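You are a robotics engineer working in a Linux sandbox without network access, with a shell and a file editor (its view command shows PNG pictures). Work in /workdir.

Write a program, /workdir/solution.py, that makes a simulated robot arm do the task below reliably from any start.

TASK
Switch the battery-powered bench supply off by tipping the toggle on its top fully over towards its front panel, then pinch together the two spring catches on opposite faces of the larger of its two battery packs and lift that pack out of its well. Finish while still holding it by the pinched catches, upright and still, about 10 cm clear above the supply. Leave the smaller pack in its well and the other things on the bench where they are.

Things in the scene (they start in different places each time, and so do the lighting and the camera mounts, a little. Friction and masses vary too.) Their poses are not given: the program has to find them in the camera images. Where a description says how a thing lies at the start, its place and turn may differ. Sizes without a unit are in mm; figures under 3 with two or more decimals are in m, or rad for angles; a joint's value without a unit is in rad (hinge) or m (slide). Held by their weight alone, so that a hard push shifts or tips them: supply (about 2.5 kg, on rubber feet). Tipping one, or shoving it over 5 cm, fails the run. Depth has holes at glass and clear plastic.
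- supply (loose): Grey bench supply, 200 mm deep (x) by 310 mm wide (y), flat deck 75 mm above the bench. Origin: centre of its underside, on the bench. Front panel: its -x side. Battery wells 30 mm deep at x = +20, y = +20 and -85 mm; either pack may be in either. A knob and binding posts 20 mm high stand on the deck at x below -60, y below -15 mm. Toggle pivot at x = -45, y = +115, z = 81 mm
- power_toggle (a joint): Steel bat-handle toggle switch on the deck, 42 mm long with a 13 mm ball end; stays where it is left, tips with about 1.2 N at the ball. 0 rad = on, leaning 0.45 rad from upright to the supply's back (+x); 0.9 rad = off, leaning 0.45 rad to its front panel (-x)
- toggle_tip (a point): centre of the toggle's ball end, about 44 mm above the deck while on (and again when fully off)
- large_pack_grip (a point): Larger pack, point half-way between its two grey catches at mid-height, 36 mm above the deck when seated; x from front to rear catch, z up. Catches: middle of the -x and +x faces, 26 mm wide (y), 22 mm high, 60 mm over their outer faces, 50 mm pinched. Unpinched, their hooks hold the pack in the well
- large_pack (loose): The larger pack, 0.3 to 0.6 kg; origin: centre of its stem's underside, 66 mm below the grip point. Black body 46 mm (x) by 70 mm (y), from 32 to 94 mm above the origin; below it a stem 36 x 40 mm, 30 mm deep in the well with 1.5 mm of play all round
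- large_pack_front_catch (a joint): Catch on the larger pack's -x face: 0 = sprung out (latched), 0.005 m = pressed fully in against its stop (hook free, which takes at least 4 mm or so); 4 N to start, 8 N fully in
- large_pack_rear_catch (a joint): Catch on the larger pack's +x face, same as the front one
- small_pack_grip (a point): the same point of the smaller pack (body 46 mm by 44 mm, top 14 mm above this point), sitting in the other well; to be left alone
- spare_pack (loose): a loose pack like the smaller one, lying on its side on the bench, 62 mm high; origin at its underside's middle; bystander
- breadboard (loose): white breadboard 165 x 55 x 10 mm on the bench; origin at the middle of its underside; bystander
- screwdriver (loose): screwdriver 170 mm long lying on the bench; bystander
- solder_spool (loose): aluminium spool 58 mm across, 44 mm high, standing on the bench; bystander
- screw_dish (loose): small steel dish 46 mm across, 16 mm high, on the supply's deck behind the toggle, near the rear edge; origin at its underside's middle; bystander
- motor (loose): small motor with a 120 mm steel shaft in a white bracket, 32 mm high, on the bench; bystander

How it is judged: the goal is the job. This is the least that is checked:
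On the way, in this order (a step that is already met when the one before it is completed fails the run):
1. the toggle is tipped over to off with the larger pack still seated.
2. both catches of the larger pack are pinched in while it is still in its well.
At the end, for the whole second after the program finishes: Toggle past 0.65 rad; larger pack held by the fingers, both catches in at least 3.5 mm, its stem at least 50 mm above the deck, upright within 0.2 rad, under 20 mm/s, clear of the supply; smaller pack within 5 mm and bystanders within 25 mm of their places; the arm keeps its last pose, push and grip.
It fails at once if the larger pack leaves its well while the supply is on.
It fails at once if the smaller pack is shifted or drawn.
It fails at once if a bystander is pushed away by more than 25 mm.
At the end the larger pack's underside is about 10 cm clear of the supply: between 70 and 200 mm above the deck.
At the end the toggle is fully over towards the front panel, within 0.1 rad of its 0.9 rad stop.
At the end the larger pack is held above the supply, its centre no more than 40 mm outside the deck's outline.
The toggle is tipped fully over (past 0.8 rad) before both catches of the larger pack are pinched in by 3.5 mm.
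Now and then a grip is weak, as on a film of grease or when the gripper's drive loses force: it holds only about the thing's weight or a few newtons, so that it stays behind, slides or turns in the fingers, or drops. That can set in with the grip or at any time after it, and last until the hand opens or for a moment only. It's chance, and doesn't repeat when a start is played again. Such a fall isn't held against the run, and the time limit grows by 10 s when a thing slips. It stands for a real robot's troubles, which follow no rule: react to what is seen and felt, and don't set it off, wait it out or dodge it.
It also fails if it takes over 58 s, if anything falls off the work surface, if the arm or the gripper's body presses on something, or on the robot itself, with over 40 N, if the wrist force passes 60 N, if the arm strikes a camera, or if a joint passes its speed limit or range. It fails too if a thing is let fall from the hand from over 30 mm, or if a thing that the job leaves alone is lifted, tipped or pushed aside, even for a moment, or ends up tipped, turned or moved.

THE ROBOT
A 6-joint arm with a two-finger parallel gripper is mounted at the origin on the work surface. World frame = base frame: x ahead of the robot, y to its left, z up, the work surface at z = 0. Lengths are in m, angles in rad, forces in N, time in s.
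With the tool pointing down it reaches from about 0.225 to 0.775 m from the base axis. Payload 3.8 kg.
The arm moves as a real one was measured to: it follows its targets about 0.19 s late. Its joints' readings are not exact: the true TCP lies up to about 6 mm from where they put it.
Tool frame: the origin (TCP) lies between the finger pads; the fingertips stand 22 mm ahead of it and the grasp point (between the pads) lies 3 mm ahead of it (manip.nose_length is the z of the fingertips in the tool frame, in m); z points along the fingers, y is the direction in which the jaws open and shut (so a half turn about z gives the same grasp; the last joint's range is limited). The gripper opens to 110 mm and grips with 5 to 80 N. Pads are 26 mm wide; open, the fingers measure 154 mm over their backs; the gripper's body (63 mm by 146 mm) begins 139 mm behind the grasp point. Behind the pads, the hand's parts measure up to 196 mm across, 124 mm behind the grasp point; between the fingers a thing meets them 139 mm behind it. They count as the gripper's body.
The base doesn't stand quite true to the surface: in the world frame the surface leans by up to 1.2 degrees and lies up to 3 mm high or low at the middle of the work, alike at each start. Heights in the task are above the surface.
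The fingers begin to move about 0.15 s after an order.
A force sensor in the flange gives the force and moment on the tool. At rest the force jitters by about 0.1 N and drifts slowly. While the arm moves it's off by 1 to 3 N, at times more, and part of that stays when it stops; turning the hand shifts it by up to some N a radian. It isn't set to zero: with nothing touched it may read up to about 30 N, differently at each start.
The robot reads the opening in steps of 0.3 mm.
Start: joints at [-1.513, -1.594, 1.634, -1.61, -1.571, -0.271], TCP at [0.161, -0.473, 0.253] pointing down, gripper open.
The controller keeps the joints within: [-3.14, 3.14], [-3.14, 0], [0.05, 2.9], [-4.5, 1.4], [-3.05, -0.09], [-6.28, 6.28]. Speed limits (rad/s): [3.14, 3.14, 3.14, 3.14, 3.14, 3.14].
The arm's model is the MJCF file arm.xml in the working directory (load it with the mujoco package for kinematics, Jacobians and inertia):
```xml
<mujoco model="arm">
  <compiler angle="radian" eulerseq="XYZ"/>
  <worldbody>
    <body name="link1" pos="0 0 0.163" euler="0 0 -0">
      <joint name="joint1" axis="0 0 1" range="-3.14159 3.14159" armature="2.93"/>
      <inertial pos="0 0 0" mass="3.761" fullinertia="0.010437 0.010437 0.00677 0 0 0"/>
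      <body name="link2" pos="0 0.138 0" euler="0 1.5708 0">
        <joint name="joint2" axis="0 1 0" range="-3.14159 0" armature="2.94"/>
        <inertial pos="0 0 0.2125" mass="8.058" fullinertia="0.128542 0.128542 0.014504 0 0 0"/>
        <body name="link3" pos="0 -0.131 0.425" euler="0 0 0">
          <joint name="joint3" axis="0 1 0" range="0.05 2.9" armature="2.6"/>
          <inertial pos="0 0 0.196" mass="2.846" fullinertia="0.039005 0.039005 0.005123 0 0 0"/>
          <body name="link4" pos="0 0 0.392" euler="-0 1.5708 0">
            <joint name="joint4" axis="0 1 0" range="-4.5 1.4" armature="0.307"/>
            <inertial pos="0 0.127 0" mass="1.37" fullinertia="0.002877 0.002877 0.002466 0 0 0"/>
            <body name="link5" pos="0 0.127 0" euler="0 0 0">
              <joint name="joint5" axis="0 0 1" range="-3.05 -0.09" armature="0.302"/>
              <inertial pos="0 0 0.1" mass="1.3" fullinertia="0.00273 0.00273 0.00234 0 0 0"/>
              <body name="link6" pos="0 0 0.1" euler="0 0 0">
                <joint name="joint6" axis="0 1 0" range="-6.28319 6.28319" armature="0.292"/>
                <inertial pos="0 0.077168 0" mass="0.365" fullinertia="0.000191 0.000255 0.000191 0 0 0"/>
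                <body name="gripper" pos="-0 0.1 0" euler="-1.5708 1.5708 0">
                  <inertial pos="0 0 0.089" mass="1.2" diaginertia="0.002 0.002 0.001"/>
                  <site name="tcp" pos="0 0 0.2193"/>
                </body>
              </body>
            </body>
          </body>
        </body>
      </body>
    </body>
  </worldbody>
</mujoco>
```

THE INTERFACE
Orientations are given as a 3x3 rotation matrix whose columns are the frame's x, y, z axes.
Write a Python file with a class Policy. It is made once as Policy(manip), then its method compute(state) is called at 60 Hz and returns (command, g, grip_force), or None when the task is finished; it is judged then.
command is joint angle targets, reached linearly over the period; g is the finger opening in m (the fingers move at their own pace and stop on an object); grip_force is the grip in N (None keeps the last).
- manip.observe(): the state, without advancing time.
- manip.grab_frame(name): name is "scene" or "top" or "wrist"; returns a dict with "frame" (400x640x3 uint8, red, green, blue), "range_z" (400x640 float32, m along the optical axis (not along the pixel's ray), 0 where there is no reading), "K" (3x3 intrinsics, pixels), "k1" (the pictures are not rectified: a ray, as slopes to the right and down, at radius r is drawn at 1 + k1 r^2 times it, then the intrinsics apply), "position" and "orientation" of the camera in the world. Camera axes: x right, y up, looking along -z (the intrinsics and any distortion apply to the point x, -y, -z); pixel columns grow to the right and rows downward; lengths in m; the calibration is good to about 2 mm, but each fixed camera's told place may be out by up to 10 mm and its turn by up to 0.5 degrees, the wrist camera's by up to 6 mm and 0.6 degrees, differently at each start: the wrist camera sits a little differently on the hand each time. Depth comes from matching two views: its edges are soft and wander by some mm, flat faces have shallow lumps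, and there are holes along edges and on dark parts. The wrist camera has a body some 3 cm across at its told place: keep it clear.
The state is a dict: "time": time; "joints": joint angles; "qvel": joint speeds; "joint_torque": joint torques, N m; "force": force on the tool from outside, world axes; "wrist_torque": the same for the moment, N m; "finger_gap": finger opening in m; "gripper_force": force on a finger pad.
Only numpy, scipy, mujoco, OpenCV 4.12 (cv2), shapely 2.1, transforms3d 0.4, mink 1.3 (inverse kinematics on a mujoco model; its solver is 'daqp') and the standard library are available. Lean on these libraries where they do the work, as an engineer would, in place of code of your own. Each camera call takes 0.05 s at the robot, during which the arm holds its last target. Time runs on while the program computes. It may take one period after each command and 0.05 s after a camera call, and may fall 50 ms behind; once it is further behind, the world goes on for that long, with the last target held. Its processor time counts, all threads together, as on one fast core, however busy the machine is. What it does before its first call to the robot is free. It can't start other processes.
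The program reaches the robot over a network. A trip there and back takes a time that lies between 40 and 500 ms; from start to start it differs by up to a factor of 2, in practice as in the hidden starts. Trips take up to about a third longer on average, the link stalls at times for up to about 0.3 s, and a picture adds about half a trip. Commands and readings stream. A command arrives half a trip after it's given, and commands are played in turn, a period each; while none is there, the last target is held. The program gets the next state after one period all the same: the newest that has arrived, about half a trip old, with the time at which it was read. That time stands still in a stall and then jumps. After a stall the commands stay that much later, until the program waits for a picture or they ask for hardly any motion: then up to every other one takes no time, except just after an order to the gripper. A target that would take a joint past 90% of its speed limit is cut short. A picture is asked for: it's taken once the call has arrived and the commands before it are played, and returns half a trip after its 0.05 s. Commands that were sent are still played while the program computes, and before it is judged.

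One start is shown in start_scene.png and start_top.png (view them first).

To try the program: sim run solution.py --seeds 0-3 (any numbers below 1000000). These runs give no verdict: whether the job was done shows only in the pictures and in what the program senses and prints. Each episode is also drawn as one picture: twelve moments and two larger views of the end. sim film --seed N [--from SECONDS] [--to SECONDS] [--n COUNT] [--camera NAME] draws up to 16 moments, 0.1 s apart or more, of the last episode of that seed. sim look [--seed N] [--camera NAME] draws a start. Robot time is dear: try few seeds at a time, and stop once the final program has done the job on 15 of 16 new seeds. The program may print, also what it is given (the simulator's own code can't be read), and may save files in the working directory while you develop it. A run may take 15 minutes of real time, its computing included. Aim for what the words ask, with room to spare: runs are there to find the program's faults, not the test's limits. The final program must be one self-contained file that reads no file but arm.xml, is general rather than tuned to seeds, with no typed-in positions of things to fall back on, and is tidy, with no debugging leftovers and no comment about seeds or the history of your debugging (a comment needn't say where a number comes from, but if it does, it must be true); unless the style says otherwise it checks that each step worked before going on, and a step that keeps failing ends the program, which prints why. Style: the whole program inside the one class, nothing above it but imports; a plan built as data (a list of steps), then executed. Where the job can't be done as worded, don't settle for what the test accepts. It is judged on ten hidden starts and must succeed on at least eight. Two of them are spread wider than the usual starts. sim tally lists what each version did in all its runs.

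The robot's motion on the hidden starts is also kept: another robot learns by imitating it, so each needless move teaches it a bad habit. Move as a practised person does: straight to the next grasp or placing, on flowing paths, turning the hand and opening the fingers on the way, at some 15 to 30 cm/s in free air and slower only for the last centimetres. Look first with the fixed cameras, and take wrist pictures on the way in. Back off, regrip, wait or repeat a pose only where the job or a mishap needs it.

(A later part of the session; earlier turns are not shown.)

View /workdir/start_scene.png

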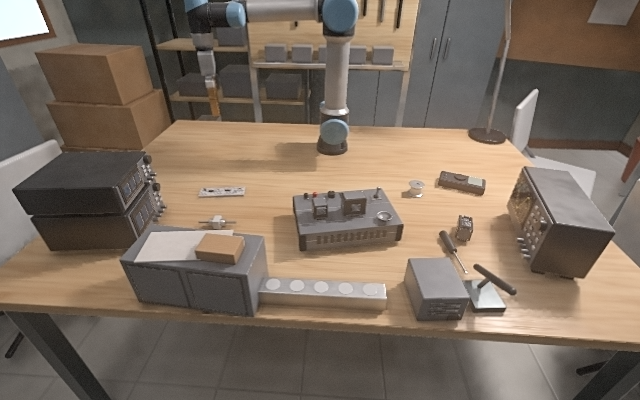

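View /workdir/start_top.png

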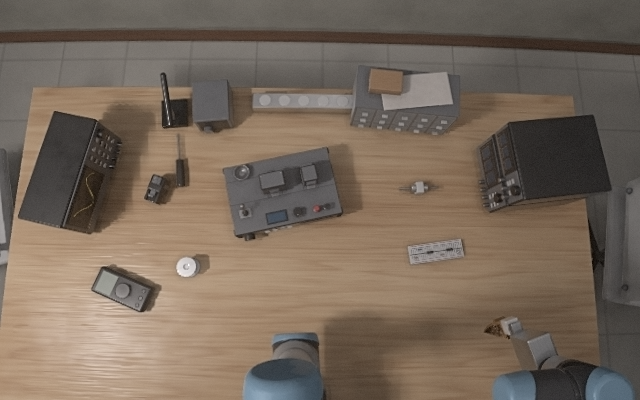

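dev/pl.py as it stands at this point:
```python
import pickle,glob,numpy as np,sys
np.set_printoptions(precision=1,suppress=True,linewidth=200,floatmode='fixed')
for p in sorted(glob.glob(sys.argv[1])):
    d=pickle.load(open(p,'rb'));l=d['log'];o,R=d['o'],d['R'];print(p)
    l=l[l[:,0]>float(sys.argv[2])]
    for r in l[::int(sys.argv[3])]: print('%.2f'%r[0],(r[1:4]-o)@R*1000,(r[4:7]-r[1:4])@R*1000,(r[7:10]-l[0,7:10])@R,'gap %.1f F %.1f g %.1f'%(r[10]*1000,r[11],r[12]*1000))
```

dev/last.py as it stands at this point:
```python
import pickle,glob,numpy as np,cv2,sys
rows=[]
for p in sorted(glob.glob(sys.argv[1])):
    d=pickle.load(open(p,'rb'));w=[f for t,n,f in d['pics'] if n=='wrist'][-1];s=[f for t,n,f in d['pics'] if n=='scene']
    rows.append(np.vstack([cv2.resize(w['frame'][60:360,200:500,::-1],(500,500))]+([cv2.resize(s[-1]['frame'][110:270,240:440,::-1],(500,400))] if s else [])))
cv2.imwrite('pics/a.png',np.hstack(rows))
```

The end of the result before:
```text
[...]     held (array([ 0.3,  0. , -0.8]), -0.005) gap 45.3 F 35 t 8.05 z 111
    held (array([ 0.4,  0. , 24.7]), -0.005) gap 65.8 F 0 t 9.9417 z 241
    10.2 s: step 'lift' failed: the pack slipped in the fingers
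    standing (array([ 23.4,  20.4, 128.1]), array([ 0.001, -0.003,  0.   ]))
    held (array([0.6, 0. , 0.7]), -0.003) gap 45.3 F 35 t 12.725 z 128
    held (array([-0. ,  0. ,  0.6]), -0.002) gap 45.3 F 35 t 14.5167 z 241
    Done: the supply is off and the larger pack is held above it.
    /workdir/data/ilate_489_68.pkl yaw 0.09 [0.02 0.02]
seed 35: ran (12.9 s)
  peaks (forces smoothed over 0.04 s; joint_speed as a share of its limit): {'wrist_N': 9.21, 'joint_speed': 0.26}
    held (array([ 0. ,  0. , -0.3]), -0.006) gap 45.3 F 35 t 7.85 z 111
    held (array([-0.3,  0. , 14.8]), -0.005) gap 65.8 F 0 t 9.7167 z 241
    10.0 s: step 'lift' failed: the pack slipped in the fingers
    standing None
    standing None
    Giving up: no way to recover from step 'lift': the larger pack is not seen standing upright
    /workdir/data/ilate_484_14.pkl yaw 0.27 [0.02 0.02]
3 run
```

```bash
cd /workdir; python dev/pl.py 'data/islide_581*' 9.3 6 | head -50; python dev/pl.py 'data/islide_571*' 10 6;python dev/pl.py 'data/ifade_630*' 10.5 6; cat > dev/seq.py <<'E'
import pickle,glob,numpy as np,cv2,sys
rows=[]
for g in sys.argv[1:]:
    d=pickle.load(open(glob.glob(g)[0],'rb'));w=[cv2.putText(cv2.resize(f['frame'][100:340,230:470,::-1],(380,380)),'%.1f'%t,(5,25),0,.8,(0,255,255),2) for t,n,f in d['pics'][5:] if n=='wrist'][:5]
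    rows.append(np.hstack(w+[np.zeros((380,380,3),'u1')]*(5-len(w))))
cv2.imwrite('pics/a.png',np.vstack(rows))
E
python dev/seq.py 'data/islide_581*' 'data/islide_571*' 'data/ifade_630*' 'data/ilate_484*'
```

View /workdir/pics/a.png

```text
data/islide_581_24.pkl
9.32 [ 20.1  19.8 154.5] [ 0.5 -0.3 45.2] [0.0 0.0 0.0] gap 45.3 F 35.0 g 35.0
9.42 [ 20.2  19.7 168.9] [ 0.4 -0.3 45.8] [ 0.2  0.2 -0.1] gap 45.3 F 35.0 g 35.0
9.52 [ 20.4  19.6 183.7] [ 0.3 -0.3 45.1] [ 1.0 -1.4  0.4] gap 45.3 F 35.0 g 35.0
9.82 [ 21.0  19.2 226.8] [-0.2 -0.0  8.9] [ 0.9 -0.1 -0.7] gap 55.7 F 4.5 g 35.0
9.93 [ 21.0  19.2 232.5] [-0.2  0.0  1.5] [ 1.0 -0.3  6.3] gap 37.9 F 0.0 g 35.0
10.03 [ 20.9  19.2 234.6] [ -0.2   0.1 -11.0] [ 0.5 -0.3  5.9] gap 35.2 F 0.0 g 35.0
10.12 [ 20.9  19.2 234.9] [ -0.5   0.2 -33.0] [ 0.6 -0.7  6.2] gap 34.9 F 0.0 g 35.0
10.22 [ 20.9  19.2 231.0] [ -0.8   0.4 -51.2] [ 0.9 -0.1  8.7] gap 34.9 F 0.0 g 35.0
10.32 [ 21.0  19.2 219.3] [ -1.0   0.4 -50.4] [ 0.8 -0.3  7.4] gap 34.9 F 0.0 g 35.0
10.43 [ 20.8  19.4 201.5] [ -0.8   0.3 -34.6] [ 0.6 -1.2  6.6] gap 34.9 F 0.0 g 35.0
10.53 [ 20.4  19.5 184.2] [ -0.4   0.2 -17.3] [ 0.7 -0.5  5.8] gap 34.9 F 0.0 g 35.0
10.62 [ 20.4  19.5 174.2] [-0.4  0.1 -7.3] [-2.4 -0.8 35.4] gap 34.9 F 15.4 g 35.0
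10.72 [ 21.7  19.2 173.0] [-1.7  0.5 -6.1] [-6.6 -0.9 55.5] gap 34.9 F 24.5 g 35.0
10.82 [ 22.1  19.0 172.6] [-2.1  0.6 -5.7] [-8.3 -1.1 61.8] gap 34.9 F 27.8 g 35.0
10.93 [ 22.2  19.0 172.4] [-2.2  0.7 -5.5] [-8.7 -1.1 63.6] gap 34.9 F 28.8 g 35.0
11.23 [ 22.3  19.0 172.4] [-2.3  0.7 -5.5] [-9.2 -1.4 65.1] gap 34.9 F 29.4 g 85.0
11.33 [ 22.3  19.0 172.4] [-2.3  0.7 -5.5] [-9.0 -1.3 64.9] gap 34.9 F 29.4 g 85.0
11.43 [ 22.3  19.0 172.4] [-2.3  0.7 -5.5] [-9.0 -1.2 65.2] gap 34.9 F 29.4 g 85.0
11.53 [ 22.6  19.1 171.7] [-2.6  0.6 -4.8] [ 3.2 -1.4 50.9] gap 54.9 F 22.2 g 85.0
11.63 [ 21.2  19.2 170.5] [-1.2  0.5 -3.6] [-6.4 -0.5 44.1] gap 80.8 F 19.0 g 85.0
11.73 [ 20.8  19.2 169.9] [-0.8  0.4 -3.0] [-7.1 -0.8 43.2] gap 84.6 F 18.6 g 85.0
11.83 [ 20.7  19.2 169.8] [-0.7  0.4 -2.9] [-7.1 -0.8 42.8] gap 84.9 F 18.5 g 85.0
12.13 [ 20.7  19.3 169.8] [-0.7  0.4 -2.9] [-7.4 -0.9 42.8] gap 85.2 F 18.5 g 85.0
12.24 [ 20.7  19.2 169.8] [-0.2  0.4 -2.5] [-7.5 -1.0 42.7] gap 85.2 F 18.5 g 85.0
12.34 [ 20.7  19.3 169.8] [2.8 0.4 0.7] [-6.8 -1.0 42.6] gap 85.2 F 18.5 g 85.0
12.44 [ 20.8  19.3 169.9] [5.3 0.3 9.1] [-7.6 -1.1 41.9] gap 85.2 F 18.2 g 85.0
12.54 [ 22.0  19.3 170.8] [-2.4 -0.1 17.5] [-5.9 -0.7 34.6] gap 85.2 F 14.6 g 85.0
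12.63 [ 24.1  19.4 173.7] [-17.0  -0.6  19.8] [-0.5 -0.4 16.1] gap 84.9 F 5.1 g 85.0
12.74 [ 23.5  19.3 180.0] [-7.9 -0.3  3.7] [ 2.7 -0.5  5.6] gap 84.9 F 0.0 g 85.0
12.84 [ 16.7  19.0 187.1] [  7.3   0.4 -13.3] [-1.3 -0.2  7.3] gap 84.9 F 0.0 g 85.0
12.94 [ 13.4  19.1 188.3] [ 10.7   0.3 -14.6] [-2.0  0.3  7.5] gap 84.9 F 0.0 g 85.0
13.04 [ 17.8  19.0 182.5] [ 6.3  0.3 -8.8] [1.6 0.5 6.6] gap 84.9 F 0.0 g 85.0
13.14 [ 21.8  19.2 177.0] [ 2.3  0.2 -3.3] [1.6 0.3 6.1] gap 84.9 F 0.0 g 85.0
13.46 [ 24.1  19.4 173.8] [ 0.1  0.0 -0.4] [ 0.3 -0.5  6.5] gap 84.9 F 0.0 g 85.0
13.56 [ 24.1  19.4 173.7] [-0.3 -0.0 -4.1] [ 0.8 -0.7  6.8] gap 84.9 F 0.0 g 85.0
13.65 [ 24.1  19.4 173.7] [ -1.0  -0.1 -14.1] [ 0.5 -0.5  7.0] gap 84.9 F 0.0 g 85.0
13.76 [ 24.1  19.3 172.6] [ -1.8  -0.1 -25.7] [ 0.7 -0.1  7.2] gap 84.9 F 0.0 g 85.0
13.86 [ 23.9  19.3 167.9] [ -2.0  -0.1 -30.5] [ 0.5 -0.2  7.1] gap 84.9 F 0.0 g 85.0
13.96 [ 23.3  19.3 158.9] [ -1.5  -0.0 -27.6] [ 0.2 -0.1  7.1] gap 84.9 F 0.0 g 85.0
14.05 [ 22.6  19.2 149.3] [ -0.9   0.0 -21.6] [ 1.3 -0.3  5.8] gap 84.9 F 0.0 g 85.0
14.16 [ 22.1  19.2 139.6] [ -0.3   0.1 -13.1] [ 0.7 -1.4  6.8] gap 84.9 F 0.0 g 85.0
14.26 [ 21.9  19.2 133.1] [-0.1  0.0 -6.7] [ 0.4 -0.8  6.1] gap 84.9 F 0.0 g 82.8
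14.36 [ 21.8  19.2 129.3] [-0.0  0.0 -2.8] [ 0.9 -0.5  5.5] gap 84.9 F 0.0 g 69.8
14.46 [ 21.7  19.3 127.5] [ 0.0 -0.0 -1.0] [ 1.1 -0.4  7.2] gap 84.9 F 0.0 g 56.7
14.56 [ 21.7  19.3 126.8] [ 0.0 -0.0 -0.3] [ 1.1 -0.6  7.3] gap 82.4 F 0.0 g 43.7
14.66 [ 21.8  19.3 126.6] [ 0.0  0.0 -0.1] [ 1.4 -0.1  7.1] gap 72.3 F 0.0 g 35.0
14.76 [ 21.6  19.3 126.4] [0.2 0.0 0.0] [-0.4  0.0  7.2] gap 59.8 F 0.7 g 35.0
14.86 [ 21.7  19.3 126.3] [ 0.1 -0.0  0.1] [ 0.8 -0.1  1.1] gap 47.0 F 14.2 g 35.0
15.18 [ 21.4  19.3 125.9] [ 0.4 -0.1  0.7] [ 0.7 -0.2  1.0] gap 45.3 F 35.0 g 35.0
data/islide_571_-186.pkl
10.01 [ 19.6 -86.0 222.0] [  0.4  -0.7 -32.3] [0.0 0.0 0.0] gap 45.0 F 35.0 g 35.0
10.12 [ 19.7 -86.3 205.4] [  0.3  -0.4 -16.1] [-0.9 -0.1 -2.0] gap 45.0 F 35.0 g 35.0
10.21 [ 19.6 -86.4 195.9] [ 0.4 -0.3 -6.6] [-1.6 -0.4 -2.3] gap 45.0 F 35.0 g 35.0
10.46 [ 19.8 -86.6 189.3] [ 0.2 -0.2  0.0] [-0.2 -0.8 -1.6] gap 45.0 F 35.0 g 35.0
10.56 [ 19.8 -86.6 188.9] [ 0.2 -0.2 -0.2] [-0.9 -0.7 -1.6] gap 45.0 F 35.0 g 35.0
10.67 [ 19.8 -86.6 188.8] [ 0.2 -0.3 -2.8] [-0.9 -0.8 -1.4] gap 45.0 F 35.0 g 35.0
10.77 [ 19.8 -86.6 188.3] [ 0.2 -0.4 -7.6] [-0.6 -0.8 -0.8] gap 45.0 F 35.0 g 35.0
10.87 [ 19.9 -86.7 186.5] [  0.1  -0.5 -11.5] [-0.8 -1.0 -0.6] gap 45.0 F 35.0 g 35.0
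10.96 [ 19.8 -86.8 183.0] [  0.2  -0.6 -12.6] [-0.7 -0.8 -0.5] gap 45.0 F 35.0 g 35.0
11.06 [ 19.8 -87.0 178.1] [ 0.2 -0.5 -9.5] [-0.3 -1.1 -0.7] gap 45.0 F 35.0 g 35.0
11.17 [ 19.8 -87.1 172.9] [ 0.2 -0.3 -4.6] [-1.1 -0.8 -0.9] gap 45.0 F 35.0 g 35.0
11.26 [ 19.7 -87.2 170.1] [ 0.3 -0.3 -1.8] [-0.5 -0.9 -1.2] gap 45.0 F 35.0 g 35.0
11.37 [ 19.7 -87.2 168.5] [ 0.3 -0.2 -0.5] [-0.4 -0.9 -0.8] gap 45.0 F 35.0 g 35.0
11.46 [ 19.8 -87.3 168.1] [ 0.2 -0.2 -1.0] [-0.1 -0.9 -1.0] gap 45.0 F 35.0 g 35.0
11.56 [ 19.8 -87.3 167.7] [ 0.2 -0.2 -2.2] [-0.1 -0.8 -0.7] gap 45.0 F 35.0 g 35.0
11.66 [ 19.8 -87.3 167.0] [ 0.2 -0.1 -3.1] [-0.4 -1.1 -0.5] gap 45.0 F 35.0 g 35.0
11.76 [ 19.8 -87.3 165.9] [ 0.2 -0.1 -3.6] [-1.5  0.5  4.8] gap 45.0 F 35.0 g 35.0
11.86 [ 20.1 -87.3 165.3] [-0.1 -0.0  0.1] [-3.4  2.6 15.2] gap 45.0 F 35.0 g 35.0
11.96 [ 20.3 -87.3 164.9] [-0.3 -0.0  0.8] [-4.0  3.9 21.9] gap 45.0 F 35.0 g 85.0
12.01 [ 20.3 -87.3 165.0] [-0.4 -0.1  0.6] [-2.9  2.8 17.1] gap 45.0 F 35.0 g 85.0
12.17 [ 20.0 -87.2 165.4] [-0.1 -0.1  0.3] [-0.5  0.2  3.2] gap 54.3 F 5.4 g 85.0
12.26 [ 20.0 -87.3 165.5] [-0.0 -0.0  0.2] [-0.3 -0.8  3.5] gap 79.2 F 0.0 g 85.0
12.63 [ 19.9 -87.3 165.7] [ 0.0 -0.0  0.1] [-0.1 -1.0  3.8] gap 84.9 F 0.0 g 85.0
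12.72 [ 19.9 -87.3 165.7] [-0.0 -0.0  2.1] [-0.2 -1.0  3.5] gap 84.9 F 0.0 g 85.0
12.82 [ 19.9 -87.3 165.7] [-0.0 -0.1 10.1] [-0.5 -0.9  3.6] gap 84.9 F 0.0 g 85.0
12.93 [ 19.9 -87.3 167.0] [-0.1 -0.1 22.4] [-0.8 -0.8  3.1] gap 84.9 F 0.0 g 85.0
13.03 [ 19.8 -87.3 172.7] [-0.0  0.2 30.7] [-1.4 -1.3  2.5] gap 84.9 F 0.0 g 85.0
13.13 [ 19.8 -87.4 182.9] [ 0.0  1.4 29.3] [-1.6 -1.5  3.0] gap 84.9 F 0.0 g 85.0
13.22 [ 19.9 -87.3 194.2] [ 0.1  2.2 20.6] [-1.7 -1.6  3.6] gap 84.9 F 0.0 g 85.0
13.32 [ 20.0 -86.7 204.8] [-0.0  1.7 10.2] [-0.6 -1.2  2.8] gap 84.9 F 0.0 g 85.0
13.43 [ 20.1 -85.8 211.4] [-0.1  0.8  3.6] [-1.0 -0.3  3.7] gap 84.9 F 0.0 g 85.0
data/ifade_630_-87.pkl
10.52 [ 20.0  18.7 178.4] [ -0.0  -0.5 -11.5] [0.0 0.0 0.0] gap 56.2 F 5.0 g 35.0
10.62 [ 19.7  18.5 171.1] [ 0.3 -0.2 -4.2] [-0.4 -0.7 -0.2] gap 56.2 F 5.0 g 35.0
10.88 [ 19.7  18.3 166.7] [ 0.3 -0.1  0.1] [-0.6 -0.1  1.3] gap 56.2 F 5.0 g 35.0
10.97 [ 19.8  18.3 166.5] [ 0.2 -0.1 -0.8] [-0.8 -0.1  1.1] gap 56.2 F 5.0 g 35.0
11.07 [ 19.8  18.3 166.4] [ 0.2 -0.1 -4.4] [-0.8 -0.6  1.2] gap 56.2 F 5.0 g 35.0
11.18 [ 19.8  18.3 165.7] [ 0.2 -0.1 -9.3] [-0.4 -0.6  2.1] gap 56.2 F 5.0 g 35.0
11.28 [ 19.8  18.3 163.3] [  0.2  -0.1 -12.6] [-1.0 -0.5  1.7] gap 56.2 F 5.0 g 35.0
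11.38 [ 19.8  18.3 159.1] [  0.2  -0.1 -12.0] [-1.3 -0.1  1.2] gap 56.2 F 5.0 g 35.0
11.47 [ 19.8  18.2 154.0] [ 0.2 -0.1 -8.1] [-0.7  0.1  1.2] gap 56.2 F 5.0 g 35.0
11.57 [ 19.8  18.2 149.7] [ 0.2 -0.1 -3.8] [ 0.1 -0.4  0.9] gap 56.2 F 5.0 g 35.0
11.68 [ 19.7  18.2 147.1] [ 0.3 -0.1 -1.2] [-0.7  0.2  1.1] gap 56.2 F 5.0 g 35.0
11.78 [ 19.7  18.2 146.0] [ 0.3 -0.1 -0.5] [-0.9 -0.2  1.2] gap 56.2 F 5.0 g 35.0
11.88 [ 19.7  18.2 145.6] [ 0.3 -0.0 -1.2] [-0.8 -0.2  1.3] gap 56.2 F 5.0 g 35.0
11.97 [ 19.8  18.2 145.2] [ 0.2 -0.0 -2.4] [-0.6 -0.5  1.0] gap 56.2 F 5.0 g 35.0
12.07 [ 19.8  18.2 144.5] [ 0.2 -0.0 -3.3] [-1.0 -0.1  1.0] gap 56.2 F 5.0 g 35.0
12.18 [ 19.8  18.2 143.3] [ 0.2 -0.0 -3.6] [-0.7 -0.3  1.7] gap 56.2 F 5.0 g 35.0
12.28 [ 19.8  18.2 141.8] [ 0.2 -0.1 -3.8] [-1.3  0.3  5.0] gap 56.5 F 5.0 g 35.0
12.38 [ 20.2  18.4 141.0] [-0.2 -0.2 -3.1] [-1.4  2.9 13.1] gap 56.8 F 5.0 g 35.0
12.47 [ 20.5  18.6 140.0] [-0.3 -0.2  1.1] [-1.4  4.1 14.8] gap 56.8 F 5.0 g 85.0
12.57 [ 20.3  18.8 139.6] [-0.2 -0.4  1.6] [-0.7  4.7  9.6] gap 45.3 F 35.3 g 85.0
12.68 [ 20.2  18.4 140.2] [-0.1  0.0  0.9] [-0.2  0.2  3.1] gap 45.3 F 35.0 g 85.0
12.78 [ 20.0  18.4 140.5] [ 0.1 -0.0  0.6] [-0.5  0.4  5.4] gap 68.5 F 0.0 g 85.0
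12.88 [ 20.2  18.4 141.0] [-0.0  0.0  0.2] [-0.7  0.7  5.1] gap 83.0 F 0.0 g 85.0
13.13 [ 20.1  18.4 141.2] [ 0.0 -0.0  0.6] [-0.5  0.5  4.9] gap 84.9 F 0.0 g 85.0
13.23 [ 20.1  18.4 141.2] [ 0.0 -0.0  5.3] [-0.3  0.6  4.8] gap 84.9 F 0.0 g 85.0
13.33 [ 20.1  18.4 141.6] [ 0.2 -0.1 16.1] [-0.1  0.3  4.3] gap 84.9 F 0.0 g 85.0
13.43 [ 20.0  18.4 144.4] [ 0.3 -0.2 28.0] [-0.0 -0.5  4.0] gap 84.9 F 0.0 g 85.0
13.53 [ 20.1  18.3 152.0] [ 0.3 -0.2 35.5] [-0.5  0.2  4.2] gap 84.9 F 0.0 g 85.0
13.63 [ 20.3  18.3 163.7] [ 0.1  0.1 38.0] [-0.3  0.4  5.0] gap 84.9 F 0.0 g 85.0
13.73 [ 20.5  18.2 177.5] [-0.3  0.9 33.9] [-0.0 -0.1  5.2] gap 84.9 F 0.0 g 85.0
13.83 [ 20.6  18.2 191.6] [-0.6  1.6 23.2] [-1.1 -0.8  5.5] gap 84.9 F 0.0 g 85.0
13.93 [ 20.6  18.7 203.3] [-0.6  1.3 11.7] [-0.6 -0.0  5.3] gap 84.9 F 0.0 g 85.0
14.03 [ 20.4  19.3 210.4] [-0.4  0.7  4.6] [-0.4 -0.3  5.1] gap 84.9 F 0.0 g 85.0
```

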